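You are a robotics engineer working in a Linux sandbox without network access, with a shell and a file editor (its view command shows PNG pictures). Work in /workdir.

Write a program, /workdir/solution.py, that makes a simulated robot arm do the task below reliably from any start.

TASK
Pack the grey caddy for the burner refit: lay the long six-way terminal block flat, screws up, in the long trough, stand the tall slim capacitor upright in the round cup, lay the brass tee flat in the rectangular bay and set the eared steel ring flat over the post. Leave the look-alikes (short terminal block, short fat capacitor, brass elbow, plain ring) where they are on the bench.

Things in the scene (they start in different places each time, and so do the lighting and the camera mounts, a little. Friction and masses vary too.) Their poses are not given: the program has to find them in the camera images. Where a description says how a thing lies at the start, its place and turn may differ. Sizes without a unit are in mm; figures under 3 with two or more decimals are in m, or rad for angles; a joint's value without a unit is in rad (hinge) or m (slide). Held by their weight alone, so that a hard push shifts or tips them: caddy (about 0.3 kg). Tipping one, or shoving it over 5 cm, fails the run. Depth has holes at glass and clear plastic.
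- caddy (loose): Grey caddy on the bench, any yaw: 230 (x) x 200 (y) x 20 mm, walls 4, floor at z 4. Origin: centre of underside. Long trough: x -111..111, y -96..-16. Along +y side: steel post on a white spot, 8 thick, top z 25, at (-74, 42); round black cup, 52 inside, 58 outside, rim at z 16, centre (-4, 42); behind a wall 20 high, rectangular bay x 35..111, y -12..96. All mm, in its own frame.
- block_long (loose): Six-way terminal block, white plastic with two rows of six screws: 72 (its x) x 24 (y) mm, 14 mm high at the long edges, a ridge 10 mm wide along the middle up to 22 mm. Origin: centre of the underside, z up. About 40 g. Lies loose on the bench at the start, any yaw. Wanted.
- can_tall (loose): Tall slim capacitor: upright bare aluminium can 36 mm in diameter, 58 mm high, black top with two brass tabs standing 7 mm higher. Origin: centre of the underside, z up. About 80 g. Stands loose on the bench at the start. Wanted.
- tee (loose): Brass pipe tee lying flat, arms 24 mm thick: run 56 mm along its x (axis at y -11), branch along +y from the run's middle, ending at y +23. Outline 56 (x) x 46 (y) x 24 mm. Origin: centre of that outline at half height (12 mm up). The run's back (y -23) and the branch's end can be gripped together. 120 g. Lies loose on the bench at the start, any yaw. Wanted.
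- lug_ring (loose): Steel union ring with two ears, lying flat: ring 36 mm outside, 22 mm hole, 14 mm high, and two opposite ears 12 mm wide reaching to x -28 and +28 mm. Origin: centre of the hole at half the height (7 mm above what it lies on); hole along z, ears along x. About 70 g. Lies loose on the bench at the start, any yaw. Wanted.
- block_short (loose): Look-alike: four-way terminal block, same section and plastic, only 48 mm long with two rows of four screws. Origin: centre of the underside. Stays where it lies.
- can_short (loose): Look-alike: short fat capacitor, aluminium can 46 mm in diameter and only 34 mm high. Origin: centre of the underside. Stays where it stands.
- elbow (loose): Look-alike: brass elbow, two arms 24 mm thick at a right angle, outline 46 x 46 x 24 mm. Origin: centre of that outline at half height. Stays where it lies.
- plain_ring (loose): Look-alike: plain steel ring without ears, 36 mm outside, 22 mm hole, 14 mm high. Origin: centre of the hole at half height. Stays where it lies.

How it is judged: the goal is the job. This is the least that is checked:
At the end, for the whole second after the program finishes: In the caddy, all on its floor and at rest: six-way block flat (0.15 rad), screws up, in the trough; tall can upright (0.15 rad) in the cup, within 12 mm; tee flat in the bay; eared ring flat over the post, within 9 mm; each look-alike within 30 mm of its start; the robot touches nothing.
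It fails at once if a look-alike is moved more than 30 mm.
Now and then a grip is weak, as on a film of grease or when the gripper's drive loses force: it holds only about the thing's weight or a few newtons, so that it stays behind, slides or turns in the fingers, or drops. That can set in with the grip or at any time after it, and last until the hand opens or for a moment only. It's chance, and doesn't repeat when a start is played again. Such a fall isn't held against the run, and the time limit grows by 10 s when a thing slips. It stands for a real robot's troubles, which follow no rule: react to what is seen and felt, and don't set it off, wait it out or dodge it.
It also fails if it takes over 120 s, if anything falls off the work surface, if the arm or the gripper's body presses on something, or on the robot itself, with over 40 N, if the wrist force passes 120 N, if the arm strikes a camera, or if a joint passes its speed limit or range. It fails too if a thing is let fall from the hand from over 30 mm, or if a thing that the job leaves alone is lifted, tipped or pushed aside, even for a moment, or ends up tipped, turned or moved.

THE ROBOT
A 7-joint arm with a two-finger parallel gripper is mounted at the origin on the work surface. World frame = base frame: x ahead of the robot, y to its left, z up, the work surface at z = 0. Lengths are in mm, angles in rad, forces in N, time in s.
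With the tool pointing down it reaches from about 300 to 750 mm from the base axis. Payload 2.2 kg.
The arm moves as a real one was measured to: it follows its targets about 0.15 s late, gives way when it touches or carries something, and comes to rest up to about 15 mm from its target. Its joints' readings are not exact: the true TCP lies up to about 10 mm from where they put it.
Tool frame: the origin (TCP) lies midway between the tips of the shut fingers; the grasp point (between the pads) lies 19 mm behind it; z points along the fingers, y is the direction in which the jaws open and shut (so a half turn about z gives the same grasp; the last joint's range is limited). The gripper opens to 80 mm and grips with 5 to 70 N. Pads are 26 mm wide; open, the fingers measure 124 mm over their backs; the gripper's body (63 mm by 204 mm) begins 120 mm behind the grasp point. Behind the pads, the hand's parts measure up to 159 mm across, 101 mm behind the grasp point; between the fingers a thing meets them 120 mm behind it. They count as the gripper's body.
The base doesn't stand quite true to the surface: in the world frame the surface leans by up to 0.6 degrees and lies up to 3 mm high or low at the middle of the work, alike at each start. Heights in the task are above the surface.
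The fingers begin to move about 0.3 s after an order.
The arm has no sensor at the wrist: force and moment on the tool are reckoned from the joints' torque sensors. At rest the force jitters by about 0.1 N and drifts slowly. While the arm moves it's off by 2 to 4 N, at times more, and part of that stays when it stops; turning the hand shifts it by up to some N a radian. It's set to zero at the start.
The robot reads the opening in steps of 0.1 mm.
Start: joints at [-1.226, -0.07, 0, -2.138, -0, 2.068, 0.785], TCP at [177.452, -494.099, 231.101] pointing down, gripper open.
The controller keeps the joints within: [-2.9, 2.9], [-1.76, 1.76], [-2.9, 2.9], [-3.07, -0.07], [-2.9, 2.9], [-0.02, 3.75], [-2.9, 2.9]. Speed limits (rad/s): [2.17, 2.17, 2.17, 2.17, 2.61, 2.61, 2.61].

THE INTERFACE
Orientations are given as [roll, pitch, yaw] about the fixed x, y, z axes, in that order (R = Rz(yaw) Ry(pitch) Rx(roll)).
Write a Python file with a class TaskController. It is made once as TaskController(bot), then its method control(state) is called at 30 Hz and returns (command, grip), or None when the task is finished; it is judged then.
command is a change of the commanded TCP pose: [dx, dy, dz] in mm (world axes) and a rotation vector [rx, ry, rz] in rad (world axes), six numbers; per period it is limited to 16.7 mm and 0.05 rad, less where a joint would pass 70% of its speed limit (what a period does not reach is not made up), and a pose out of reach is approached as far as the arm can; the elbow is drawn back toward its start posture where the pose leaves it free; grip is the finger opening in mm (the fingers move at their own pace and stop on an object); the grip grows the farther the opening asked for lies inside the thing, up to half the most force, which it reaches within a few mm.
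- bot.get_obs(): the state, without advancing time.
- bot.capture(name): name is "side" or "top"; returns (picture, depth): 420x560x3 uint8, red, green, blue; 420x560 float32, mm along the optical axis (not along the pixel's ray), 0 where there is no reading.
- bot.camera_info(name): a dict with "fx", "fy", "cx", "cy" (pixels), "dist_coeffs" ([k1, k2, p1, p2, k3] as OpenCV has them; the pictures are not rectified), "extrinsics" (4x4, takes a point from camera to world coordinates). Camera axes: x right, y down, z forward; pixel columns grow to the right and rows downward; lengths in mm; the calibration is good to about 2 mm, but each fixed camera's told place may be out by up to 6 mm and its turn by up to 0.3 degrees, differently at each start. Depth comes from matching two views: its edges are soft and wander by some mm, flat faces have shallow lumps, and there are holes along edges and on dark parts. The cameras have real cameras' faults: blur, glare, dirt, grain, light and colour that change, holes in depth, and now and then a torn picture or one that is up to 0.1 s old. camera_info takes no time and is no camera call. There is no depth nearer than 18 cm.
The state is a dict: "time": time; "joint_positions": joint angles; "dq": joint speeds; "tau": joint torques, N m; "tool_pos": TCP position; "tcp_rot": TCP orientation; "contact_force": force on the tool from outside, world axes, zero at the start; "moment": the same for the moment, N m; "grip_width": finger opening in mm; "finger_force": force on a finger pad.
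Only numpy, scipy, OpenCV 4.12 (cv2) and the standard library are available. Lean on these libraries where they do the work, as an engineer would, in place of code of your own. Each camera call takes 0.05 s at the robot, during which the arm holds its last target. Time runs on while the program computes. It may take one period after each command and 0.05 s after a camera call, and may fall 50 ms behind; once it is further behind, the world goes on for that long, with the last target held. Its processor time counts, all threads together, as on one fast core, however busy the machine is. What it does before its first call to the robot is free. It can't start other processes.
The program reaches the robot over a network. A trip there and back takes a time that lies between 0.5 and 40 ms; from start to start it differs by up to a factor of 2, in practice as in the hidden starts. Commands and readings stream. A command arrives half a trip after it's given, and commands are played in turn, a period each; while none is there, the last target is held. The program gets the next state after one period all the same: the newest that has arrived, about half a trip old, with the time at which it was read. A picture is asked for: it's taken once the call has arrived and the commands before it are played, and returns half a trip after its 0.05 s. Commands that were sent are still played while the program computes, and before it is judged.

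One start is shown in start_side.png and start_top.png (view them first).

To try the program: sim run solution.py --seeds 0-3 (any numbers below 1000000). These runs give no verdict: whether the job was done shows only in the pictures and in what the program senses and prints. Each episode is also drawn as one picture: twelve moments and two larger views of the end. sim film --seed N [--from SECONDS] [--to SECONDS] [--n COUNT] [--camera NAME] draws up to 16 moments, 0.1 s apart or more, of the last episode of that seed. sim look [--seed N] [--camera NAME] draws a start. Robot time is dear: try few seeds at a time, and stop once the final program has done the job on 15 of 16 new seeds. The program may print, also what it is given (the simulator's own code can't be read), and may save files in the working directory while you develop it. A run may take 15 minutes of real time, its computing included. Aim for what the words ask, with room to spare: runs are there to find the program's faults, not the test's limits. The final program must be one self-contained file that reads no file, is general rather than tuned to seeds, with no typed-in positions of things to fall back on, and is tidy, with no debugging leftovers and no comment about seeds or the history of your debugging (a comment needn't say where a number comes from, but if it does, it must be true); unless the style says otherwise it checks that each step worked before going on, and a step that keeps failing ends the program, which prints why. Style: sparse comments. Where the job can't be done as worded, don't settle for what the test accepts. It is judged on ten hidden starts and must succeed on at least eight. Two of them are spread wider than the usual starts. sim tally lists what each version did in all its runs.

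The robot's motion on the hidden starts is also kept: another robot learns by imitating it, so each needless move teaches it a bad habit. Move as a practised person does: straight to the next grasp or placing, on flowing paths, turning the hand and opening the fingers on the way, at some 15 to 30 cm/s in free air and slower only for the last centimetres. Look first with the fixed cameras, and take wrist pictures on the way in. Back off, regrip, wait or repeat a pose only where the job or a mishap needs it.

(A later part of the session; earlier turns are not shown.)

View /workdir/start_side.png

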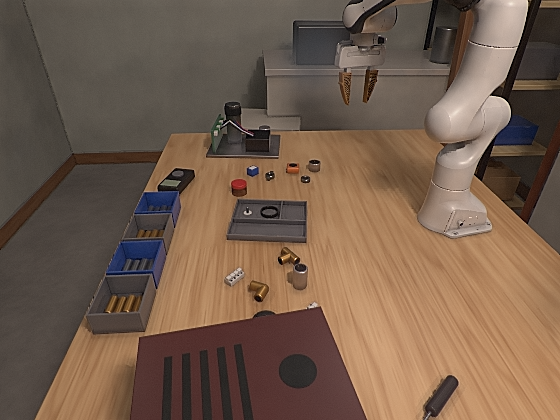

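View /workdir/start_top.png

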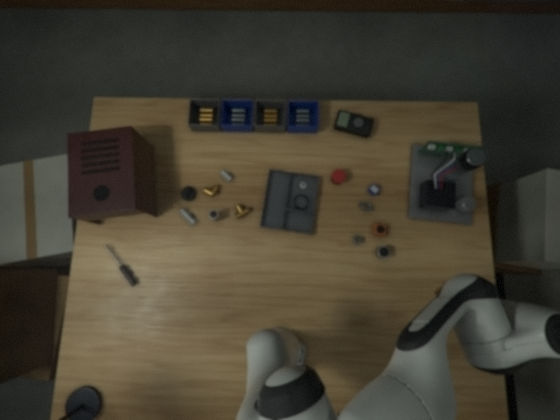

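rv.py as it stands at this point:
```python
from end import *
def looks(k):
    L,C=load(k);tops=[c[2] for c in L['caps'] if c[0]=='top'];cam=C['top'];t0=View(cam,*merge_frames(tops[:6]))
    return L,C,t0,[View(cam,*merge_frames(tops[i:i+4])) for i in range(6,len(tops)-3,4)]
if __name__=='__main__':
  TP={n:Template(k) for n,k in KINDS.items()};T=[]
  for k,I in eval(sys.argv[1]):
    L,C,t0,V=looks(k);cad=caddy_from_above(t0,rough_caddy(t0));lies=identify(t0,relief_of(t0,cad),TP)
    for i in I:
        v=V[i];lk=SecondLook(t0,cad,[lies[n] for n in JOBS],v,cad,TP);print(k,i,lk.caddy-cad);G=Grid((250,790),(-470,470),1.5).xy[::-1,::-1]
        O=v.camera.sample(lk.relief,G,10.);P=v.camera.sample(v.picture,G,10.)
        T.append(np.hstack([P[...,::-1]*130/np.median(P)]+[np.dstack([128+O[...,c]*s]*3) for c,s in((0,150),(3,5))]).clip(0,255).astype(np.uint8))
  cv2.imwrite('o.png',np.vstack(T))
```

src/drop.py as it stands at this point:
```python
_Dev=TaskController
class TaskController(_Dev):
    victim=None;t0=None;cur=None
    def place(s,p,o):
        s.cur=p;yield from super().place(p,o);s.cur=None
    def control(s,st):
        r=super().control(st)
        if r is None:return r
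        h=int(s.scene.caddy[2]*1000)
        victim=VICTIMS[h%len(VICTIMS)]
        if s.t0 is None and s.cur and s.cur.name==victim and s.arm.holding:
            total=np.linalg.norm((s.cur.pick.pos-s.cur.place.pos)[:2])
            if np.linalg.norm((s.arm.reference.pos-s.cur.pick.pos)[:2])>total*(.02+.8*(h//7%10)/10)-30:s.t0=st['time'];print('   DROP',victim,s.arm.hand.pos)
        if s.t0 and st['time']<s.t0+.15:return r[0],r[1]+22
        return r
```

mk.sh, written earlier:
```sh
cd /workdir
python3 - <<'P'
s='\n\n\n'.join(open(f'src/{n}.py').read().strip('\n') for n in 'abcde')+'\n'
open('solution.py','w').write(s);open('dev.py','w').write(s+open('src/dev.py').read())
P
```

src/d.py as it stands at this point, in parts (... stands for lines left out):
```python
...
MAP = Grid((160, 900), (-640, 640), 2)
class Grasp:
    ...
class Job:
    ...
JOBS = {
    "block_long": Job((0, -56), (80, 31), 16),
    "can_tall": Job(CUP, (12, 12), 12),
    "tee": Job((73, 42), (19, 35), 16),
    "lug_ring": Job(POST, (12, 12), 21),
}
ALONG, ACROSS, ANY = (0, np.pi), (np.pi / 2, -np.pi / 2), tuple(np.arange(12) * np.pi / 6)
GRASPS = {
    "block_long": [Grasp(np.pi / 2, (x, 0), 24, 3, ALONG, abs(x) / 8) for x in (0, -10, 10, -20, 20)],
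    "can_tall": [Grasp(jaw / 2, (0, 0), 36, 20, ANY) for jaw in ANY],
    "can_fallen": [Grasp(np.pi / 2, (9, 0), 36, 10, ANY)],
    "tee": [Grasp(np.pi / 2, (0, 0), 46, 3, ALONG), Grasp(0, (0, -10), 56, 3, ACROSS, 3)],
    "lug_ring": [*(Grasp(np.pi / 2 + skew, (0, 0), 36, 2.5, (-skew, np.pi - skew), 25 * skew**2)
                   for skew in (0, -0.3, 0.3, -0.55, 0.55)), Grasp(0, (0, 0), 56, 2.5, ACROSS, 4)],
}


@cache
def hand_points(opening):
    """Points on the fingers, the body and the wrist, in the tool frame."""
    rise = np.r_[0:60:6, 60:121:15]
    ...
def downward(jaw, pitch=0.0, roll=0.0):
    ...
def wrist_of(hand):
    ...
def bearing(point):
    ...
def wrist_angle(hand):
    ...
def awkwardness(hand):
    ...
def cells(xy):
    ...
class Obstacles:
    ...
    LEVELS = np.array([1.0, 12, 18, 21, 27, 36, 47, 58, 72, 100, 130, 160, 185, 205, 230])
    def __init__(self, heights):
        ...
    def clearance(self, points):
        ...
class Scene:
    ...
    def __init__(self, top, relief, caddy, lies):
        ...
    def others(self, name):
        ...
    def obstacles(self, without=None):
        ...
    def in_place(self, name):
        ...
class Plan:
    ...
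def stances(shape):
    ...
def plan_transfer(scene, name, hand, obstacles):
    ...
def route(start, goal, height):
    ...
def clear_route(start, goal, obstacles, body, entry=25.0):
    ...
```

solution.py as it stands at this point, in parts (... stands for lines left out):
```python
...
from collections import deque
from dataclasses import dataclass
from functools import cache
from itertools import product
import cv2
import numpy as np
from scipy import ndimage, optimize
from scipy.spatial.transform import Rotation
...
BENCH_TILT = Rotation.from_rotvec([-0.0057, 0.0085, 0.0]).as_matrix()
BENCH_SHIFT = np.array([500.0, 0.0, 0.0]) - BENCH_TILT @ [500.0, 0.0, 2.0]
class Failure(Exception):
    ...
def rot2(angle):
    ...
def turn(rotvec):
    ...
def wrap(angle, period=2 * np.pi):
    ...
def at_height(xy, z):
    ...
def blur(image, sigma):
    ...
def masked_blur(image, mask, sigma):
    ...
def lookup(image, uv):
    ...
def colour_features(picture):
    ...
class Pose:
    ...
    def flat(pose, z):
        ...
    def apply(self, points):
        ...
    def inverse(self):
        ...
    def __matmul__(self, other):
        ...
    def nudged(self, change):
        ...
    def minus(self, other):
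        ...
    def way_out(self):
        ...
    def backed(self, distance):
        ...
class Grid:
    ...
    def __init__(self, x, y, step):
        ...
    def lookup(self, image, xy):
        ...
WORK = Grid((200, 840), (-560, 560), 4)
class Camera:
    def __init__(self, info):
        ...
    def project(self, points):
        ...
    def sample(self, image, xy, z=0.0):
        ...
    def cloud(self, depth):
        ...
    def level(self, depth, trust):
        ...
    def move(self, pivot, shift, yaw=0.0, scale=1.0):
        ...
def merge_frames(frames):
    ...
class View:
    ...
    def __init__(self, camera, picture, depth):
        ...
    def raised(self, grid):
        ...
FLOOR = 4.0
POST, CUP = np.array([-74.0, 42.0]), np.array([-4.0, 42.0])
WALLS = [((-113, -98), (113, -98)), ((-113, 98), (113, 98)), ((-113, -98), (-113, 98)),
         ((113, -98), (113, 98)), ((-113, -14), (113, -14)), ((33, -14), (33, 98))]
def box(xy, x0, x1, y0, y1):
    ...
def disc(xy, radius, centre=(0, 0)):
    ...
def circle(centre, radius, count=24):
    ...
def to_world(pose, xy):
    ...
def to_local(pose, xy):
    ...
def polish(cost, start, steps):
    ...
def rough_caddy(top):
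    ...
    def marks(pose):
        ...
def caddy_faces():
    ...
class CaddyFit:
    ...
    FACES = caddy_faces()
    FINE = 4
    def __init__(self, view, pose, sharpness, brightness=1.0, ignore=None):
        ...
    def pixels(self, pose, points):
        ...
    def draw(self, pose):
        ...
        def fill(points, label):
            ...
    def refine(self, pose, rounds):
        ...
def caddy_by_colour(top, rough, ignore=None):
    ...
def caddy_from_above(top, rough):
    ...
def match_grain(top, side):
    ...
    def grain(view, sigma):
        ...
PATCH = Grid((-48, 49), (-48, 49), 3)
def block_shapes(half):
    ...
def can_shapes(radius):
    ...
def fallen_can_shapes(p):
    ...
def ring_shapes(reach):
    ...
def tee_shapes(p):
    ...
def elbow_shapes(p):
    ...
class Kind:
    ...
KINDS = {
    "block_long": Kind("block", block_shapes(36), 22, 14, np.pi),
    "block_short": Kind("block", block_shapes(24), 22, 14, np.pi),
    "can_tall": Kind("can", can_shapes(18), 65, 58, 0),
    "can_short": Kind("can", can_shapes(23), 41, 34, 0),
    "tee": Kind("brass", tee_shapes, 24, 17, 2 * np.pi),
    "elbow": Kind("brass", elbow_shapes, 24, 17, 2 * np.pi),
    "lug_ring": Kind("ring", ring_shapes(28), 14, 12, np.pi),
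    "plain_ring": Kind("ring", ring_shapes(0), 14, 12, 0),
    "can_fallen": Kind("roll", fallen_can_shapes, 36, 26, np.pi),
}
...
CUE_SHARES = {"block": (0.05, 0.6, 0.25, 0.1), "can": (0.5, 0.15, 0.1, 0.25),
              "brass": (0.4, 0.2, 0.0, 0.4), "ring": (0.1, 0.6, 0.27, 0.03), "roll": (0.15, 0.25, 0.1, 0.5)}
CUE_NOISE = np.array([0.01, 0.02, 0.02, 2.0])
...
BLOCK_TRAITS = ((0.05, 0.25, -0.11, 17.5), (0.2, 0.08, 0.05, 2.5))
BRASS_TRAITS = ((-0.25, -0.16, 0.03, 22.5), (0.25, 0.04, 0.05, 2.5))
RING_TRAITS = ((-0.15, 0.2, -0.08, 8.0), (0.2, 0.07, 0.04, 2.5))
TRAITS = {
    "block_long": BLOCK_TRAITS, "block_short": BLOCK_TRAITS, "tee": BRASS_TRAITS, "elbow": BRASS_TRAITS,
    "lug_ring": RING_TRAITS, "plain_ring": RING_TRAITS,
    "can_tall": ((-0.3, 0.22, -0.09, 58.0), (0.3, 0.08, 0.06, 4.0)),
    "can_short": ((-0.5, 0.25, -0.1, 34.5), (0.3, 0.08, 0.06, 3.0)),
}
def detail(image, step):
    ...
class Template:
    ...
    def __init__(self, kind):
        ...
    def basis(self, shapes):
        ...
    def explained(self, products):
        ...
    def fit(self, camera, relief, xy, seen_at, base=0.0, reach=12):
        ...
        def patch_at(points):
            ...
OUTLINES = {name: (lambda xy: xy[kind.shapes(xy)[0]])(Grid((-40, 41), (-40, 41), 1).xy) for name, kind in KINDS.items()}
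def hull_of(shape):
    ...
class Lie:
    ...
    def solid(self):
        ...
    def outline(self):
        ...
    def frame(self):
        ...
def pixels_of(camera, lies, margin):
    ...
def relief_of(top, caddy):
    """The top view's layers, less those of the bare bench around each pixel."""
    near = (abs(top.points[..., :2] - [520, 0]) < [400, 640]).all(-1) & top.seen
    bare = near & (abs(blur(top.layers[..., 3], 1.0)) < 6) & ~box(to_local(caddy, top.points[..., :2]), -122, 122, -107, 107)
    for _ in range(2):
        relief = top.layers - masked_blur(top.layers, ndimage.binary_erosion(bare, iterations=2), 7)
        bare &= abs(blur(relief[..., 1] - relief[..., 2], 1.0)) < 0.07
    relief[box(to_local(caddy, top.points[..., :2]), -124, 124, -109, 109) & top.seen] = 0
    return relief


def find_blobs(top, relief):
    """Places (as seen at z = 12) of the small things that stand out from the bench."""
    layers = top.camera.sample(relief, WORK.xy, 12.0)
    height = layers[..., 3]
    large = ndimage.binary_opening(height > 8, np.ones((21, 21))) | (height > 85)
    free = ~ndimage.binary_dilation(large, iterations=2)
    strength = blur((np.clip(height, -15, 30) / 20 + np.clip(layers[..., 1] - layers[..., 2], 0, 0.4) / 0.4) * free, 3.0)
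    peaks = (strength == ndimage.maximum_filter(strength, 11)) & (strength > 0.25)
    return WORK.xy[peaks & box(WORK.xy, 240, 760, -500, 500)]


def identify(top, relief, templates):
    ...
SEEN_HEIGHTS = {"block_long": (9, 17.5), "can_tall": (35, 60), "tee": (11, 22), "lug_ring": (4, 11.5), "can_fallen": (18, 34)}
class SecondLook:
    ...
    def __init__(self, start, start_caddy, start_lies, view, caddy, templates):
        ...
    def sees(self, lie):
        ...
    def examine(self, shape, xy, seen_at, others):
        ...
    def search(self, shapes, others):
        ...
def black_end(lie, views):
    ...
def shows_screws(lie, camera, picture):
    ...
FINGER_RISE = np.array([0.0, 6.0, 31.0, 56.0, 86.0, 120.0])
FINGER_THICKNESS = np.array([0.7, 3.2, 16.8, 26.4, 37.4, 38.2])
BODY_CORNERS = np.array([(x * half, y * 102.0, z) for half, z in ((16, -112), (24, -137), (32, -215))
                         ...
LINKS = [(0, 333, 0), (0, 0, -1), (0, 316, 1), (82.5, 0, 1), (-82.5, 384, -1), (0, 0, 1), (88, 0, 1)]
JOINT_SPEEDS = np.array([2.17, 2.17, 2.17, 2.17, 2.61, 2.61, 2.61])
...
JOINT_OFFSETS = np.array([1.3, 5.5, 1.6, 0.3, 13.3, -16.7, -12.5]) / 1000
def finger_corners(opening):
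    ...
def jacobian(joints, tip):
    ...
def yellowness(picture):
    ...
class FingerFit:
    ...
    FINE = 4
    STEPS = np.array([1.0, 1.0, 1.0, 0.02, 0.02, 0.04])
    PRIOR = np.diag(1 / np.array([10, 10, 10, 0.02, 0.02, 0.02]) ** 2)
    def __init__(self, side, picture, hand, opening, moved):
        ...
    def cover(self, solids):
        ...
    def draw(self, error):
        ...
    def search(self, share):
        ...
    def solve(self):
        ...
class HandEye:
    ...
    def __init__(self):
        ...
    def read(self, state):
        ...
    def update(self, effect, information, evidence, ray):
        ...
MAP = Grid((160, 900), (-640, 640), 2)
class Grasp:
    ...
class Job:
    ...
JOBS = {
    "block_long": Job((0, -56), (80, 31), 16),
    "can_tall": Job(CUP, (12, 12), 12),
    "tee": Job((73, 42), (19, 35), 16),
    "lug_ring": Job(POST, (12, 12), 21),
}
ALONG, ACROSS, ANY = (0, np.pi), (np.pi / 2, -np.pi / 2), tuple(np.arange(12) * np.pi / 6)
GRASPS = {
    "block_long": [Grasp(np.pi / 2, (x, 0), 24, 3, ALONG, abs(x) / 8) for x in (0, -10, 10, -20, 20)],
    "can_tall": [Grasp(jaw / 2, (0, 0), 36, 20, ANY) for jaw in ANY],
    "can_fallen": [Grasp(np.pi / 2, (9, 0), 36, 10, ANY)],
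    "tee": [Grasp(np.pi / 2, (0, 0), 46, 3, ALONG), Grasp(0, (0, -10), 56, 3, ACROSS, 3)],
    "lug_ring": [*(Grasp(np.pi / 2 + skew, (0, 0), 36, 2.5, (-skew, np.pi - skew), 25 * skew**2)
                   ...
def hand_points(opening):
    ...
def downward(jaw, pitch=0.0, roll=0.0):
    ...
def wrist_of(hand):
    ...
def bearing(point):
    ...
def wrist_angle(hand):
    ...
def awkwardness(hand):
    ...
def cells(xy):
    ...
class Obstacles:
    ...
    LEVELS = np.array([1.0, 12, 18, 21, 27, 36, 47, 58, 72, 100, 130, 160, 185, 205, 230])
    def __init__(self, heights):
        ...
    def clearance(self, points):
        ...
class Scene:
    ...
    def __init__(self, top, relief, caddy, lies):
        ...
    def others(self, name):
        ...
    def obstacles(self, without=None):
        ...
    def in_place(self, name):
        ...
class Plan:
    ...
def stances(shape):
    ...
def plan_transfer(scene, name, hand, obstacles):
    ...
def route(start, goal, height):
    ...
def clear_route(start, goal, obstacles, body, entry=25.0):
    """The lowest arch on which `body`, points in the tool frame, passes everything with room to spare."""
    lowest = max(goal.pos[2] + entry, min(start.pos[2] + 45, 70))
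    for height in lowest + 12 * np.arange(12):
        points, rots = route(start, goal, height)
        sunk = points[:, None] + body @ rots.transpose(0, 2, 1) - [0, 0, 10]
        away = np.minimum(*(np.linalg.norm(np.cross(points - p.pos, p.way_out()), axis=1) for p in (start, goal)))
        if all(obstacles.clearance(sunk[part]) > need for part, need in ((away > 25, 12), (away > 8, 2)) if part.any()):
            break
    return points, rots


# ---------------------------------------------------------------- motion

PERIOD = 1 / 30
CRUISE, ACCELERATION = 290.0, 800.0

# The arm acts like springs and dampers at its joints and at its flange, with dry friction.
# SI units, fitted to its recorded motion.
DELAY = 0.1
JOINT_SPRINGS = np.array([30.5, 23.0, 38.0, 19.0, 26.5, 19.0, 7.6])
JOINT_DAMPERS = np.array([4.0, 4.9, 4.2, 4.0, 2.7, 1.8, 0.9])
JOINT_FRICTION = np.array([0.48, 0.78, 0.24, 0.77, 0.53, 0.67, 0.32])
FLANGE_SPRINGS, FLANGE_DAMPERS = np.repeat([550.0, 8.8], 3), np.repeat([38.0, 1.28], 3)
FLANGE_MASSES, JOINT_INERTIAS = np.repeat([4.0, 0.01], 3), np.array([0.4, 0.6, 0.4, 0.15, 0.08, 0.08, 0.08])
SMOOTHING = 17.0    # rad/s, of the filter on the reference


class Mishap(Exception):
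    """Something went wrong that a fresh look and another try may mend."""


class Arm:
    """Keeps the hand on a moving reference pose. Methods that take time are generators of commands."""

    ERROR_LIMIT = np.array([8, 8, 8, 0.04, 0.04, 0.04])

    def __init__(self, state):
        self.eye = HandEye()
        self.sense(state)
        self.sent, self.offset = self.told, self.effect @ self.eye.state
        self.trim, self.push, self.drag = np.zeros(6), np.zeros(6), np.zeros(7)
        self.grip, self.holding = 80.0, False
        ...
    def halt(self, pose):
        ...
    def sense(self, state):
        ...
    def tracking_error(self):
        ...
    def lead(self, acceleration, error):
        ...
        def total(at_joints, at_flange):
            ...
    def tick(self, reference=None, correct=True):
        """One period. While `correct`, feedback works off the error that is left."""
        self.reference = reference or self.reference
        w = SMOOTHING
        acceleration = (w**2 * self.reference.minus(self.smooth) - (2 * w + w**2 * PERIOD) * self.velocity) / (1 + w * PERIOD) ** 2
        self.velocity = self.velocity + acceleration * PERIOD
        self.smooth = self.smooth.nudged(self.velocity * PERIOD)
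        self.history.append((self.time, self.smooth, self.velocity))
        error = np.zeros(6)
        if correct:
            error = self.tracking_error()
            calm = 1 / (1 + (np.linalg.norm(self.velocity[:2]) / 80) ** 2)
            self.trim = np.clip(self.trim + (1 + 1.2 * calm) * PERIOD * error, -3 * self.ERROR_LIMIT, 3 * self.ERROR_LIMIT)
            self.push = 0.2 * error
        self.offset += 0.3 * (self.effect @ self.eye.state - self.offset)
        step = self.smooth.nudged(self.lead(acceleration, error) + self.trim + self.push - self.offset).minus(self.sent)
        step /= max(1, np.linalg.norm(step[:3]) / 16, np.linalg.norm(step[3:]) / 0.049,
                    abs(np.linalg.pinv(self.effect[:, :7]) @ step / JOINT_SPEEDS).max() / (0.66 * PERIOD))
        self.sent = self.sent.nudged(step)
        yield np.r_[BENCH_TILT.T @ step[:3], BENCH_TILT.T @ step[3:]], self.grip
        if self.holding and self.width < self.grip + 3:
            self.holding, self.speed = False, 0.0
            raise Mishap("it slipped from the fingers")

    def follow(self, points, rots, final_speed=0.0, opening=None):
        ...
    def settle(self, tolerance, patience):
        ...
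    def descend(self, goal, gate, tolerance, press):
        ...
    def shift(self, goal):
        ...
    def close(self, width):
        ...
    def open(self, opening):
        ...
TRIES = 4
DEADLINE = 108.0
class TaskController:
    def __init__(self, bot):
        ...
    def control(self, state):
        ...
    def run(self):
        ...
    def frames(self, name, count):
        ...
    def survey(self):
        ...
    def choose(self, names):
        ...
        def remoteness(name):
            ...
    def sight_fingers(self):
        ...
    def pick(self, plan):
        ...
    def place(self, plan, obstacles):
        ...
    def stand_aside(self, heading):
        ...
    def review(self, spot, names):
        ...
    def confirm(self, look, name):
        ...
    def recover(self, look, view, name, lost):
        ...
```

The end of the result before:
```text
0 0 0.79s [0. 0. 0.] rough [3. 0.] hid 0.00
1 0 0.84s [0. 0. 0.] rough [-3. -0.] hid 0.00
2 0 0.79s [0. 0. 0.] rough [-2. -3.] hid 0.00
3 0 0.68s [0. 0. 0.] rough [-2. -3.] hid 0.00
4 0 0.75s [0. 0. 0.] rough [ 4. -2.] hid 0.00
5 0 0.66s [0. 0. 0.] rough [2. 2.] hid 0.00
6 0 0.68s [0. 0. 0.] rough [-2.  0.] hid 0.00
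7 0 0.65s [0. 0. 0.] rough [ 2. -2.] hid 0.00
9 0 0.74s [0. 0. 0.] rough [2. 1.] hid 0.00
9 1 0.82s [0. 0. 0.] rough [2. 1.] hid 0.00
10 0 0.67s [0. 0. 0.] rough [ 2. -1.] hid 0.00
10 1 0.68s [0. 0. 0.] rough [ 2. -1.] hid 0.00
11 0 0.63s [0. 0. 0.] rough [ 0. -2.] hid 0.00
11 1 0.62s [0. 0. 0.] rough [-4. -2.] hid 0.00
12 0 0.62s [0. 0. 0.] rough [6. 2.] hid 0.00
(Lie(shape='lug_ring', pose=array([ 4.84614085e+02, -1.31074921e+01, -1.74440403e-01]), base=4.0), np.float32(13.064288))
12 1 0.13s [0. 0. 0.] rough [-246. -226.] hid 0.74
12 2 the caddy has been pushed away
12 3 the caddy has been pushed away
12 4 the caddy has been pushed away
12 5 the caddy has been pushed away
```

```bash
cd /workdir && export OMP_NUM_THREADS=1 && cat > rv3.py <<'P'
from rv import *
import time
TP={n:Template(k) for n,k in KINDS.items()}
L,C,t0,V=looks(12);cad=caddy_from_above(t0,rough_caddy(t0));rel=relief_of(t0,cad);lies=identify(t0,rel,TP)
print(L['ev'])
lk=SecondLook(t0,cad,[lies[n] for n in JOBS],V[0],cad,TP);sc=Scene(t0,rel,cad,lies)
for n in JOBS:
    if n!='lug_ring': sc.parts[n]=Lie(n,np.r_[to_world(cad,JOBS[n].slot),cad[2]],FLOOR)
f=lk.search(('lug_ring',),sc.others('lug_ring'));print(f,to_local(cad,f[0].pose[:2]),f[0].pose[2]-cad[2])
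sc.parts['lug_ring']=f[0]
for i in range(3):
    p=plan_transfer(sc,'lug_ring',Pose(np.array([400,-200,115.]),downward(-1)),sc.obstacles('lug_ring'));print(p.grasp,p.room,p.cost,p.opening);sc.missed.append(p.grasp)
P
python3 rv3.py; cat off.py | head -40
```

```text
[(1.0667, 'pick', 'block_long', array([ 452.08699724, -234.15229259,    3.        ]), array([493.85395297,  -6.57794886,   7.        ])), (4.8583, 'place', 'block_long'), (7.4917, 'pick', 'lug_ring', array([450.68332505, 140.96195753,   2.5       ]), array([584.77283348, -89.12343429,   6.5       ])), (9.975, 'place', 'lug_ring'), (14.1167, 'pick', 'tee', array([470.08564854, 317.84663677,   3.        ]), array([ 430.50622919, -118.29216412,    7.        ])), (18.4083, 'place', 'tee'), (21.9083, 'pick', 'can_tall', array([446.41923708, 412.65834997,  20.        ]), array([ 515.99154494, -102.12860046,   24.        ])), (26.2667, 'place', 'can_tall'), (29.3083, 'pick', 'can_tall', array([448.0719874 , 412.23210277,  20.        ]), array([522.30369564, -99.18295571,  24.        ])), (33.05, 'place', 'can_tall'), (36.65, 'pick', 'lug_ring', array([540.71843682,  23.42152908,   6.5       ]), array([591.70676821, -90.06081134,   6.5       ])), (39.2667, 'place', 'lug_ring'), (44.8167, 'pick', 'tee', array([ 684.33514302, -286.50840204,    3.        ]), array([ 446.38635245, -107.40804598,    7.        ])), (52.3167, 'pick', 'lug_ring', array([590.8533857 , -92.96735368,   6.5       ]), array([588.10444042, -79.84883668,   6.5       ])), (55.1167, 'place', 'lug_ring'), (57.1833, 'pick', 'tee', array([ 451.76078725, -255.40172736,   11.08368301]), array([ 434.71346422, -113.31835145,    7.        ])), (60.4417, 'place', 'tee'), (62.775, 'pick', 'block_long', array([ 674.16449859, -271.09952135,    3.        ]), array([4.94913710e+02, 1.22956789e-01, 7.00000000e+00])), (70.6083, 'pick', 'block_long', array([577.1611857 ,  80.55462426,   3.        ]), array([498.99750872,  13.10768264,   7.        ])), (76.6917,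 'pick', 'lug_ring', array([588.10444042, -79.84883668,   6.5       ]), array([578.85261314, -68.39580737,   6.5       ])), (83.6, 'pick', 'block_long', array([575.33037791,  83.21909907,   3.        ]), array([512.72171339,  30.26135702,   7.        ])), (91.275, 'pick', 'tee', array([ 430.93785718, -114.14217916,   11.65455194]), array([408.12975503, -70.50359767,  11.65455194])), (97.5417, 'pick', 'can_tall', array([ 567.53181006, -241.36483533,   10.        ]), array([503.15955565, -56.35669094,  37.62958008])), (105.45, 'pick', 'can_tall', array([495.59342423, -24.12188604,  14.        ]), array([501.86604595, -45.04961017,  35.91836481])), (108.3417, 'place', 'can_tall')]
(Lie(shape='lug_ring', pose=array([ 5.40799069e+02,  2.36090157e+01, -9.73210663e-02]), base=4.0), np.float32(6.805816)) [-54.10156296 -76.34216768] -3.429588515100527
Grasp(jaw=1.5707963267948966, centre=(0, 0), width=36, tip=2.5, turns=(0, 3.141592653589793), cost=0) -1.0 57.65825970040757 56
Grasp(jaw=1.8707963267948966, centre=(0, 0), width=36, tip=2.5, turns=(-0.3, 2.8415926535897933), cost=2.25) -1.0 59.308259700407575 56
Grasp(jaw=1.2707963267948965, centre=(0, 0), width=36, tip=2.5, turns=(0.3, 3.441592653589793), cost=2.25) -1.0 60.508259700407564 56
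import solution
from kin import *
import pickle,sys,copy
from multiprocessing import Pool
np.set_printoptions(suppress=True,precision=1,linewidth=170,floatmode='fixed')
P=np.array([0.76,550,8.8,0.82,38,1.28,0.075,0.095,0.48,0.78,0.24,0.77,0.53,0.67,0.32,0.68,0,0.07,-0.06,0.21,0.13,0.087])
class B:
    def __init__(s,k):
        s.d=pickle.load(open(f'data/c{k}.pkl','rb'));s.n=0;s.q=s.d['st']['joint_positions'].copy();s.v=np.zeros(7);s.fr=np.zeros(7);s.qc=s.q.copy();s.cmd=fk(s.q);s.t=0;s.T=[-1,0];s.C=[s.qc,s.qc];s.w=80;s.g=[80]*9;s.obj=0
        r=np.random.default_rng(k);s.P=P*r.uniform(.88,1.12,22);s.P[7]=r.uniform(.08,.125);s.maxv=0
    def capture(s,n):s.n+=1;return s.d[n][s.n%len(s.d[n])]
    def camera_info(s,n):return s.d[n+'_info']
    def get_obs(s):
        p=fk(s.q);return dict(time=s.t,joint_positions=s.q.copy(),dq=s.v.copy(),tool_pos=p.pos,tcp_rot=Rotation.from_matrix(p.rot).as_euler('xyz'),contact_force=np.zeros(3),grip_width=s.w,finger_force=35. if s.w<=s.obj else 0.)
    def step(s,c,g):
        s.cmd=s.cmd.nudged(c);q=s.qc
        for it in range(2):
            p=fk(q);J=jacobian(q,p.pos);Ji=np.linalg.pinv(J);q=q+Ji@s.cmd.minus(p)+(np.eye(7)-Ji@J)[:,2]*-q[2]*.03*(it==0)
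        s.qc=q;s.C=s.C[-9:]+[q];s.T=s.T[-9:]+[s.t+1e-6];s.g.append(g);s.w=max(s.w+np.clip(s.g.pop(0)-s.w,-3,3),s.obj)
        K,D,M=gains(s.P,jm(s.q,207),mass(s.q));dt=1/120;A=np.linalg.inv(M+dt*D);C=np.array(s.C);F=s.P[8:15]
        for _ in range(4):
            u=np.array([np.interp(s.t+dt/2-s.P[7],s.T,C[:,j]) for j in range(7)]);w=A@(M@s.v+dt*(K@(u-s.q)-s.fr))
            for _ in range(2):
              for j in range(7):
                nf=min(max(s.fr[j]+w[j]/A[j,j]/dt,-F[j]),F[j]);w-=A[:,j]*(nf-s.fr[j])*dt;s.fr[j]=nf
            s.v=w;s.q=s.q+w*dt;s.t+=dt;s.maxv=max(s.maxv,abs(w/JOINT_SPEEDS).max())
CACHE={}
class T(TaskController):
    def sight_fingers(s,*a):s.arm.eye.sightings+=1
    def survey(s):
        f=f'data/s{s.k}.pkl'
        try:s.scene=pickle.load(open(f,'rb'))
        except FileNotFoundError:super().survey();pickle.dump(s.scene,open(f,'wb'))
    def pick(s,p):
        s.bot.obj=p.grasp.width-3;yield from super().pick(p);s.ev.append((len(s.tr),p.pick))
    def place(s,p,o):
        yield from super().place(p,o);s.ev.append((len(s.tr),Pose(s.arm.reference.pos,p.place.rot)));s.bot.obj=0
    def review(s,*a):
        return [];yield
def one(a):
```

```bash
cd /workdir && export OMP_NUM_THREADS=1 OPENBLAS_NUM_THREADS=1 && python3 - <<'P'
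def sub(f,a,b):
    s=open(f).read(); assert s.count(a)==1,(f,a,s.count(a)); open(f,'w').write(s.replace(a,b))
sub('src/d.py','''    "lug_ring": [*(Grasp(np.pi / 2 + skew, (0, 0), 36, 2.5, (-skew, np.pi - skew), 25 * skew**2)
                   for skew in (0, -0.3, 0.3, -0.55, 0.55)), Grasp(0, (0, 0), 56, 2.5, ACROSS, 4)],
''','''    "lug_ring": [Grasp(jaw, (0, 0), width, 2.5, np.subtract(ACROSS, jaw).tolist(), cost) for jaw, width, cost in RING_JAWS],
''')
sub('src/d.py','''GRASPS = {
''','''RING_JAWS = [*((np.pi / 2 + skew, 36, 25 * skew**2) for skew in (0, -0.3, 0.3, -0.55, 0.55)),
             (0, 56, 4), (-0.25, 57, 10), (0.25, 57, 10)]
GRASPS = {
''')
sub('src/d.py','np.subtract(ACROSS, jaw).tolist()','(np.pi / 2 - jaw, -np.pi / 2 - jaw)')
P
sh mk.sh; python3 rv3.py | tail -3; rm data/s[0-9]*.pkl; sed -n 40,80p off.py; python3 off.py "[{}]"
```

```text
Grasp(jaw=1.5707963267948966, centre=(0, 0), width=36, tip=2.5, turns=(0.0, -3.141592653589793), cost=0) -1.0 57.65825970040757 56
Grasp(jaw=1.8707963267948966, centre=(0, 0), width=36, tip=2.5, turns=(-0.30000000000000004, -3.441592653589793), cost=2.25) -1.0 59.308259700407575 56
Grasp(jaw=1.2707963267948965, centre=(0, 0), width=36, tip=2.5, turns=(0.30000000000000004, -2.8415926535897933), cost=2.25) -1.0 60.508259700407564 56
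def one(a):
    k,tune=a;getattr(solution,'TUNE',{}).update(tune);b=B(k);c=T(b);c.k=k;c.tr=[];c.ev=[];cm=[]
    while True:
        r=c.control(b.get_obs())
        if r is None:break
        c.tr.append(c.arm.hand.pos);b.step(*r);cm.append(r[0])
    tr=np.array(c.tr);M=[]
    for i,p in c.ev[:-1]:
        d=tr-p.pos;h=d@p.way_out();lat=np.linalg.norm(np.cross(d,-p.way_out()),axis=1)
        j0=i-np.argmax(h[:i][::-1]>22);j1=i+np.argmax(h[i:]>15);j2=i+np.argmax(h[i:]>25)
        M.append([lat[j0:i].max(),lat[i-1],abs(h[i-1]),np.linalg.norm(np.cross(tr[i:j1]-tr[i],-p.way_out()),axis=1).max(),np.linalg.norm(np.cross(tr[i:j2]-tr[i],-p.way_out()),axis=1).max()])
    return np.array(M),b.t,b.maxv,np.abs(np.diff(np.array(cm)[:,:3],axis=0)).mean(),tr
if __name__=='__main__':
  base=dict(getattr(solution,'TUNE',{}))
  with Pool(4) as pool:
    for t in eval(sys.argv[1]):
        R=pool.map(one,[(k,{**base,**t}) for k in (0,1,2,3,5,6,8,24)]);M=np.vstack([r[0] for r in R])
        print(t,'mean',M.mean(0),'max',M.max(0),'T %.1f v %.2f jit %.2f'%(np.mean([r[1] for r in R]),max(r[2] for r in R),np.mean([r[3] for r in R])))
All four parts are seen in place.
All four parts are seen in place.
All four parts are seen in place.
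All four parts are seen in place.
All four parts are seen in place.
All four parts are seen in place.
All four parts are seen in place.
All four parts are seen in place.
{} mean [1.5 0.6 0.5 1.5 2.3] max [4.1 1.9 1.8 3.4 5.0] T 25.3 v 0.60 jit 0.29
```

```bash
cd /workdir && python3 -m pyflakes solution.py 2>&1 | head; awk 'length>120{print FILENAME":"FNR": "length": "$0}' src/[a-e].py; python3 - <<'P'
import ast,re
s=open('solution.py').read();t=ast.parse(s)
names=set()
for n in ast.walk(t):
    if isinstance(n,(ast.FunctionDef,ast.ClassDef)):names.add(n.name)
    if isinstance(n,ast.Name) and isinstance(n.ctx,ast.Store):names.add(n.id)
    if isinstance(n,ast.Attribute) and isinstance(n.ctx,ast.Store):names.add(n.attr)
    if isinstance(n,ast.arg):names.add(n.arg)
print([n for n in names if len(re.findall(r'\b'+n+r'\b',s))<2])
for f in ast.walk(t):
    if isinstance(f,ast.FunctionDef):
        loads={n.id for n in ast.walk(f) if isinstance(n,ast.Name) and isinstance(n.ctx,ast.Load)}
        st={n.id for n in ast.walk(f) if isinstance(n,ast.Name) and isinstance(n.ctx,ast.Store)}|{a.arg for a in f.args.args}
        if st-loads-{'_','self'}:print(f.name,st-loads-{'_','self'})
P
```

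```text
src/a.py:169: 123:     return pictures.mean(0), np.where(2 * count >= len(frames), depths.sum(0) / np.maximum(count, 1), 0).astype(np.float32)
src/a.py:273: 121:         rim = self.pixels(pose, at_height([(x, y) for x in (-127, 127) for y in (-112, 112)] * 2, np.repeat([0, 20], 4)))
src/a.py:278: 126:         inside = cv2.fillConvexPoly(np.zeros(self.size[::-1], np.uint8), cv2.convexHull((rim - self.low).astype(np.int32)), 1)
src/a.py:304: 132:         shares = [cv2.resize(cv2.compare(labels, k, cv2.CMP_EQ), tuple(self.size), interpolation=cv2.INTER_AREA) for k in range(10)]
src/b.py:163: 125:     bare = near & (abs(blur(top.layers[..., 3], 1.0)) < 6) & ~box(to_local(caddy, top.points[..., :2]), -122, 122, -107, 107)
src/b.py:177: 121:     strength = blur((np.clip(height, -15, 30) / 20 + np.clip(layers[..., 1] - layers[..., 2], 0, 0.4) / 0.4) * free, 3.0)
src/b.py:201: 126: SEEN_HEIGHTS = {"block_long": (9, 17.5), "can_tall": (35, 60), "tee": (11, 22), "lug_ring": (4, 11.5), "can_fallen": (18, 34)}
src/b.py:224: 123:             changed = ndimage.binary_dilation(abs(blur(view.layers[..., 3] - start.layers[..., 3], 1.0)) > 5, iterations=3)
src/b.py:249: 123:         strength = blur(np.clip(layers[..., 3], -10, 25) / 20 + np.minimum(abs(layers[..., 1] - layers[..., 2]), 0.3), 3.0)
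src/c.py:125: 122:         told = Pose(BENCH_TILT @ tip + BENCH_SHIFT, BENCH_TILT @ Rotation.from_euler("xyz", state["tcp_rot"]).as_matrix())
src/d.py:37: 126:     "lug_ring": [Grasp(jaw, (0, 0), width, 2.5, (np.pi / 2 - jaw, -np.pi / 2 - jaw), cost) for jaw, width, cost in RING_JAWS],
src/d.py:172: 124:             room = min(obstacles.clearance(pick.backed(d).apply(hand_points(opening))) for d in ((0, 25) if roll else (0,)))
src/d.py:173: 129:             cost += 2 * max(12 - room, 0) + 6 * max(4 - room, 0) + abs(wrist_angle(pick) - wrist_angle(hand)) + awkwardness(pick)
src/d.py:180: 123:                 total = cost + abs(wrist_angle(place) - wrist_angle(pick)) + awkwardness(place) + 8 * (1 + place.rot[2, 2])
src/e.py:73: 131:         acceleration = (w**2 * self.reference.minus(self.smooth) - (2 * w + w**2 * PERIOD) * self.velocity) / (1 + w * PERIOD) ** 2
src/e.py:81: 123:             self.trim = np.clip(self.trim + (1 + 1.2 * calm) * PERIOD * error, -3 * self.ERROR_LIMIT, 3 * self.ERROR_LIMIT)
src/e.py:95: 121:         steps = np.c_[np.diff(points, axis=0), Rotation.from_matrix(rots[1:] @ rots[:-1].transpose(0, 2, 1)).as_rotvec()]
src/e.py:121: 127:             if np.linalg.norm(self.reference.pos - self.hand.pos) < tolerance and np.linalg.norm(self.hand.pos - before) < 0.5:
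src/e.py:280: 121:         path = clear_route(arm.reference, plan.pick.backed(gate + 12), self.scene.obstacles(), hand_points(plan.opening))
src/e.py:311: 121:         body = np.vstack([hand_points(plan.grasp.width), plan.pick.inverse().apply(self.scene.parts[plan.name].solid())])
src/e.py:334: 144:         goal = Pose(at_height(430 * rot2(heading)[:, 0], 115.0), downward(heading - np.pi / 4 - np.clip(wrist_angle(arm.reference), -2.4, 2.4)))
src/e.py:335: 128:         yield from arm.follow(*clear_route(arm.reference, goal, self.scene.obstacles(), hand_points(round(arm.width)), entry=0))
['control', 'TaskController', '__matmul__']
```

```bash
cd /workdir && export OMP_NUM_THREADS=1 OPENBLAS_NUM_THREADS=1 && python3 - <<'P'
def sub(f,a,b):
    f=f'src/{f}.py';s=open(f).read(); assert s.count(a)==1,(f,a,s.count(a)); open(f,'w').write(s.replace(a,b))
sub('a','''    return pictures.mean(0), np.where(2 * count >= len(frames), depths.sum(0) / np.maximum(count, 1), 0).astype(np.float32)''',
'''    depth = np.where(2 * count >= len(frames), depths.sum(0) / np.maximum(count, 1), 0)
    return pictures.mean(0), depth.astype(np.float32)''')
sub('a','''        rim = self.pixels(pose, at_height([(x, y) for x in (-127, 127) for y in (-112, 112)] * 2, np.repeat([0, 20], 4)))''',
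'''        rim = self.pixels(pose, np.array(list(product((-127, 127), (-112, 112), (0, 20)))))''')
sub('a','''        inside = cv2.fillConvexPoly(np.zeros(self.size[::-1], np.uint8), cv2.convexHull((rim - self.low).astype(np.int32)), 1)''',
'''        inside = np.zeros(self.size[::-1], np.uint8)
        cv2.fillConvexPoly(inside, cv2.convexHull((rim - self.low).astype(np.int32)), 1)''')
sub('a','''interpolation=cv2.INTER_AREA) for k in range(10)]''','''interpolation=cv2.INTER_AREA)
                  for k in range(10)]''')
sub('b','''    bare = near & (abs(blur(top.layers[..., 3], 1.0)) < 6) & ~box(to_local(caddy, top.points[..., :2]), -122, 122, -107, 107)''',
'''    local = to_local(caddy, top.points[..., :2])
    bare = near & (abs(blur(top.layers[..., 3], 1.0)) < 6) & ~box(local, -122, 122, -107, 107)''')
sub('b','relief[box(to_local(caddy, top.points[..., :2]), -124','relief[box(local, -124')
sub('b','''    height = layers[..., 3]
    large''','''    height, grey = layers[..., 3], layers[..., 1] - layers[..., 2]
    large''')
sub('b','np.clip(layers[..., 1] - layers[..., 2], 0, 0.4)','np.clip(grey, 0, 0.4)')
sub('b','''"tee": (11, 22), "lug_ring": (4, 11.5), "can_fallen"''','''"tee": (11, 22), "lug_ring": (4, 11.5),
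                "can_fallen"''')
sub('b','''            changed = ndimage.binary_dilation(abs(blur(view.layers[..., 3] - start.layers[..., 3], 1.0)) > 5, iterations=3)''',
'''            rise = blur(view.layers[..., 3] - start.layers[..., 3], 1.0)
            changed = ndimage.binary_dilation(abs(rise) > 5, iterations=3)''')
sub('b','''        strength = blur(np.clip(layers[..., 3], -10, 25) / 20 + np.minimum(abs(layers[..., 1] - layers[..., 2]), 0.3), 3.0)''',
'''        tint = abs(layers[..., 1] - layers[..., 2])
        strength = blur(np.clip(layers[..., 3], -10, 25) / 20 + np.minimum(tint, 0.3), 3.0)''')
sub('c','''        told = Pose(BENCH_TILT @ tip + BENCH_SHIFT, BENCH_TILT @ Rotation.from_euler("xyz", state["tcp_rot"]).as_matrix())''',
'''        told = Pose(BENCH_SHIFT, BENCH_TILT) @ Pose(tip, Rotation.from_euler("xyz", state["tcp_rot"]).as_matrix())''')
sub('d','''cost) for jaw, width, cost in RING_JAWS],''','''cost)
                 for jaw, width, cost in RING_JAWS],''')
sub('d','''            room = min(obstacles.clearance(pick.backed(d).apply(hand_points(opening))) for d in ((0, 25) if roll else (0,)))
            cost += 2 * max(12 - room, 0) + 6 * max(4 - room, 0) + abs(wrist_angle(pick) - wrist_angle(hand)) + awkwardness(pick)''',
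'''            stops = (pick, pick.backed(25)) if roll else (pick,)
            room = min(obstacles.clearance(stop.apply(hand_points(opening))) for stop in stops)
            cost += 2 * max(12 - room, 0) + 6 * max(4 - room, 0)
            cost += abs(wrist_angle(pick) - wrist_angle(hand)) + awkwardness(pick)''')
sub('d','''                total = cost + abs(wrist_angle(place) - wrist_angle(pick)) + awkwardness(place) + 8 * (1 + place.rot[2, 2])''',
'''                total = cost + abs(wrist_angle(place) - wrist_angle(pick))
                total += awkwardness(place) + 8 * (1 + place.rot[2, 2])''')
sub('e','''        w = SMOOTHING
        acceleration = (w**2 * self.reference.minus(self.smooth) - (2 * w + w**2 * PERIOD) * self.velocity) / (1 + w * PERIOD) ** 2''',
'''        w, gap = SMOOTHING, self.reference.minus(self.smooth)
        acceleration = (w**2 * gap - (2 * w + w**2 * PERIOD) * self.velocity) / (1 + w * PERIOD) ** 2''')
sub('e','''            self.trim = np.clip(self.trim + (1 + 1.2 * calm) * PERIOD * error, -3 * self.ERROR_LIMIT, 3 * self.ERROR_LIMIT)''',
'''            self.trim = np.clip(self.trim + (1 + 1.2 * calm) * PERIOD * error, -self.TRIM_LIMIT, self.TRIM_LIMIT)''')
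sub('e','''0.04, 0.04, 0.04])
''','''0.04, 0.04, 0.04])
    TRIM_LIMIT = 3 * ERROR_LIMIT
''')
sub('e','''        steps = np.c_[np.diff(points, axis=0), Rotation.from_matrix(rots[1:] @ rots[:-1].transpose(0, 2, 1)).as_rotvec()]''',
'''        turns = Rotation.from_matrix(rots[1:] @ rots[:-1].transpose(0, 2, 1)).as_rotvec()
        steps = np.c_[np.diff(points, axis=0), turns]''')
sub('e','''            if np.linalg.norm(self.reference.pos - self.hand.pos) < tolerance and np.linalg.norm(self.hand.pos - before) < 0.5:''',
'''            near = np.linalg.norm(self.reference.pos - self.hand.pos) < tolerance
            if near and np.linalg.norm(self.hand.pos - before) < 0.5:''')
sub('e','''        path = clear_route(arm.reference, plan.pick.backed(gate + 12), self.scene.obstacles(), hand_points(plan.opening))''',
'''        above = plan.pick.backed(gate + 12)
        path = clear_route(arm.reference, above, self.scene.obstacles(), hand_points(plan.opening))''')
sub('e','''        body = np.vstack([hand_points(plan.grasp.width), plan.pick.inverse().apply(self.scene.parts[plan.name].solid())])''',
'''        load = plan.pick.inverse().apply(self.scene.parts[plan.name].solid())
        body = np.vstack([hand_points(plan.grasp.width), load])''')
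sub('e','''        goal = Pose(at_height(430 * rot2(heading)[:, 0], 115.0), downward(heading - np.pi / 4 - np.clip(wrist_angle(arm.reference), -2.4, 2.4)))
        yield from arm.follow(*clear_route(arm.reference, goal, self.scene.obstacles(), hand_points(round(arm.width)), entry=0))''',
'''        jaw = heading - np.pi / 4 - np.clip(wrist_angle(arm.reference), -2.4, 2.4)
        goal = Pose(at_height(430 * rot2(heading)[:, 0], 115.0), downward(jaw))
        body = hand_points(round(arm.width))
        yield from arm.follow(*clear_route(arm.reference, goal, self.scene.obstacles(), body, entry=0))''')
P
sh mk.sh; awk 'length>120' solution.py; rm data/s[0-9]*.pkl; python3 off.py "[{}]" | tail -1; (cat dev.py; echo "VICTIMS=['block_long','tee','lug_ring','tee','lug_ring']"; cat src/drop.py) > drop.py; sim run drop.py --seeds 40-42
```

```text
{} mean [1.5 0.6 0.5 1.5 2.3] max [4.1 1.9 1.8 3.4 5.0] T 25.3 v 0.60 jit 0.29
seed 40: ran (34.49 s, 1.28 s of it while the program computed)
  peaks (forces smoothed over 0.04 s; joint_speed as a share of its limit): {'wrist_N': 5.24, 'joint_speed': 0.51}
  printed:
    1.0 block_long at [ 442.6 -365.1    3. ] w24 open44 room 11 cost 5 lean 0 q7 -0.8>0.4
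       4.8 gripped 21.5 35N off [-0.  -0.   0.4 -0.   0.2 -0.2]
       DROP block_long [ 444.6 -358.2   35.4]
    block_long: it slipped from the fingers; looking again.
       confirm block_long False [0. 0.] ;   7.9 recover block_long True block_long [ 441.6 -247.5    0.9] 0.0 in caddy frame [ 91.2 172.1]
    8.5 can_tall at [368.4 251.9  20. ] w36 open56 room 73 cost 0 lean 0 q7 0.1>-0.0
       11.0 gripped 33.4 35N off [-0.   0.6  0.4 -0.1 -0.1  0.5]
       14.0 placed off [ 1.   0.4  0.5  0.1 -0.1 -0.1] [484.2 -90.8  24.2]
    14.0 block_long at [ 454.3 -232.     3. ] w24 open44 room 9 cost 10 lean 0 q7 -0.6>0.4
       16.7 gripped 21.5 35N off [-0.1  0.6 -0.   0.2 -0.1 -0. ]
       19.6 placed off [ 0.8  0.6  0.6  0.1 -0.   0. ] [463.    6.2   6.9]
    19.6 lug_ring at [510.6 144.6   2.5] w36 open56 room 43 cost 1 lean 0 q7 -0.3>0.3
       22.1 gripped 31.9 35N off [ 0.5 -0.8 -0.5 -0.2  0.1 -0.2]
       24.8 placed off [ 0.4 -0.4  0.8 -0.1 -0.1  0.2] [547.6 -66.6   6.1]
    24.8 tee at [ 536.3 -291.2    3. ] w46 open66 room 33 cost 2 lean 0 q7 -0.6>0.1
       27.7 gripped 43.5 35N off [ 0.5  0.   0.4  0.1 -0.1  0.1]
       30.3 placed off [ 0.8 -0.1  0.7  0.1 -0.1  0.2] [ 412.2 -119.7    7.4]
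       confirm block_long True [ 0.8 -0.6] ;   confirm can_tall True [0.8 0.2] ;   confirm tee True [0.9 0.3] ;   confirm lug_ring True [ 0.8 -1.1] 
    All four parts are seen in place.
    log 13 eye [-0.2  0.2 -0.2 -0.1 -0.   0.1 -0.  -0.3  2.4 -0.  -2.2 -0.6] 7
seed 41: ran (38.3 s, 1.29 s of it while the program computed)
  peaks (forces smoothed over 0.04 s; joint_speed as a share of its limit): {'wrist_N': 2.86, 'joint_speed': 0.53}
  printed:
    1.1 block_long at [ 404. -315.    3.] w24 open44 room 46 cost 2 lean 0 q7 2.1>1.9
       4.5 gripped 21.5 35N off [-0.1 -0.8  0.6 -0.2  0.2 -0. ]
       7.8 placed off [ 0.3  0.6 -1.2  0.1  0.1 -0.5] [643.4   7.6   5.7]
    7.8 can_tall at [ 596.  -260.6   20. ] w36 open56 room 22 cost 0 lean 0 q7 1.9>1.8
       11.3 gripped 32.8 35N off [-0.5  0.1  0.5 -0.1  0.   0.2]
       13.9 placed off [ 0.9  0.1  0.7  0.  -0.2 -0.5] [558.7 -41.3  24.5]
    13.9 tee at [ 549.8 -322.6    3. ] w46 open66 room 70 cost 0 lean 0 q7 2.0>1.9
       17.1 gripped 42.5 35N off [ 0.7  0.7  0.2  0.3 -0.2  0. ]
       20.4 placed off [ 1.1 -0.1  0.5 -0.1 -0.1 -0.1] [522.8  27.4   7. ]
    20.4 lug_ring at [518.  370.7   2.5] w36 open56 room 11 cost 3 lean 0 q7 0.8>1.7
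       23.7 gripped 30.4 35N off [-1.1  0.2 -2.1 -0.4  0.2 -0.3]
       DROP lug_ring [523.6 329.1  92.6]
    lug_ring: it slipped from the fingers; looking again.
       confirm block_long True [1.3 2.3] ;   confirm can_tall True [-0.4  1. ] ;   confirm tee True [ 2.3 -0.8] ;   confirm lug_ring False [0. 0.] 
       27.2 recover lug_ring True lug_ring [550.6 120.8   1.9] 0.0 in caddy frame [143.  -27.1]
    27.8 lug_ring at [550.6 120.8   2.5] w36 open56 room 10 cost 7 lean 0 q7 2.0>1.7
       31.0 gripped 29.5 35N off [ 0.2 -0.1 -0.4 -0.  -0.1 -0.1]
       34.0 placed off [-0.3 -0.6  0.9 -0.2 -0.2  0.1] [ 590.2 -104.2    6.3]
       confirm block_long True [-0.5 -1.7] ;   confirm can_tall True [ 0. -0.] ;   confirm tee True [0.2 0.1] ;   confirm lug_ring True [ 0.1 -0.1] 
    All four parts are seen in place.
    log 14 eye [ 0.  -0.1  0.   0.   0.   0.  -0.  -2.5 -0.9  0.   0.4  0.2] 7
seed 42: ran (50.66 s, 2.17 s of it while the program computed)
  peaks (forces smoothed over 0.04 s; joint_speed as a share of its limit): {'wrist_N': 50.61, 'joint_speed': 0.54}
  printed:
    1.1 can_tall at [ 307.5 -341.5   20. ] w36 open56 room 49 cost 0 lean 0 q7 0.7>0.8
       4.7 gripped 33.4 35N off [-0.3  0.2  0.9 -0.1 -0.   0. ]
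       7.7 placed off [ 1.4 -1.3  0.3 -0.7 -0.2 -0.1] [532.8 -49.8  24.5]
    7.7 lug_ring at [ 399.  -289.9    2.5] w36 open56 room 41 cost 1 lean 0 q7 -0.4>-0.7
       10.8 gripped 32.1 23N off [-0.2  0.4  0.1 -0.   0.   0.1]
       DROP lug_ring [ 414.6 -264.3   58.8]
    lug_ring: it slipped from the fingers; looking again.
       confirm lug_ring False [0. 0.] 
       14.5 recover lug_ring True lug_ring [ 474.6 -184.5    0.9] 0.0 in caddy frame [-151.2   51.4]
    15.1 tee at [496.6 290.5   3. ] w46 open66 room 23 cost 2 lean 0 q7 -1.8>-0.4
       19.4 gripped 43.3 35N off [ 0.6 -0.  -0.2  0.1  0.1  0. ]
       22.5 placed off [ 0.3  0.8  0.7  0.5 -0.2  0.4] [557.   24.5   6.7]
    22.5 block_long at [584.1 263.2   3. ] w24 open44 room 13 cost 0 lean 0 q7 -0.6>-0.6
       25.4 gripped 21.7 35N off [-0.1 -1.1 -0.9 -0.3  0.2 -0. ]
       28.4 placed off [ 0.5  0.6  0.6  0.4 -0.2  0.2] [625.8 -77.2   6. ]
    28.4 lug_ring at [ 474.6 -184.5    2.5] w36 open56 room -1 cost 56 lean 0 q7 -0.5>-0.7
    lug_ring: the fingers met something on the way down; looking again.
       confirm block_long False [0. 0.] ;   confirm can_tall True [2.8 1. ] ;   confirm tee True [4.7 2.7] ;   confirm lug_ring False [0. 0.] 
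       33.8 recover block_long True block_long [628.6 -75.8   1.3] 4.0 in caddy frame [  1.9 -58.4]
       33.8 recover lug_ring True lug_ring [ 465.2 -176.2    3.9] 0.0 in caddy frame [-146.5   63.1]
    34.5 lug_ring at [ 465.2 -176.2    2.5] w36 open56 room -1 cost 58 lean 0 q7 -0.6>-0.7
    lug_ring: the fingers met something on the way down; looking again.
       confirm block_long False [0. 0.] ;   confirm can_tall True [0. 0.] ;   confirm tee True [0.1 0.3] ;   confirm lug_ring True [ 0.2 -1.2] 
       40.1 recover block_long True block_long [628.8 -75.6   1.3] 4.0 in caddy frame [  2.1 -58.6]
    40.6 lug_ring at [ 465.4 -177.5    2.5] w36 open56 room -1 cost 60 lean 0 q7 0.0>-0.7
       43.8 gripped 32.3 35N off [-0.4  1.8 -0.5  0.1  0.1  0.6]
       46.3 placed off [ 0.1  0.8  0.7  0.1 -0.2 -0.5] [ 509.  -113.6    6. ]
       confirm block_long True [-0.1  0.6] ;   confirm can_tall True [1.  1.9] ;   confirm tee True [1.6 1.4] ;   confirm lug_ring True [ 2.4 -1.6] 
    All four parts are seen in place.
    log 15 eye [0.1 0.  0.1 0.1 0.  0.  0.  1.8 0.5 0.  0.6 0.2] 5
seed 40 drawn, picture: /workdir/pics/film_59_40.png
seed 41 drawn, picture: /workdir/pics/film_59_41.png
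seed 42 drawn, picture: /workdir/pics/film_59_42.png
3 run
```

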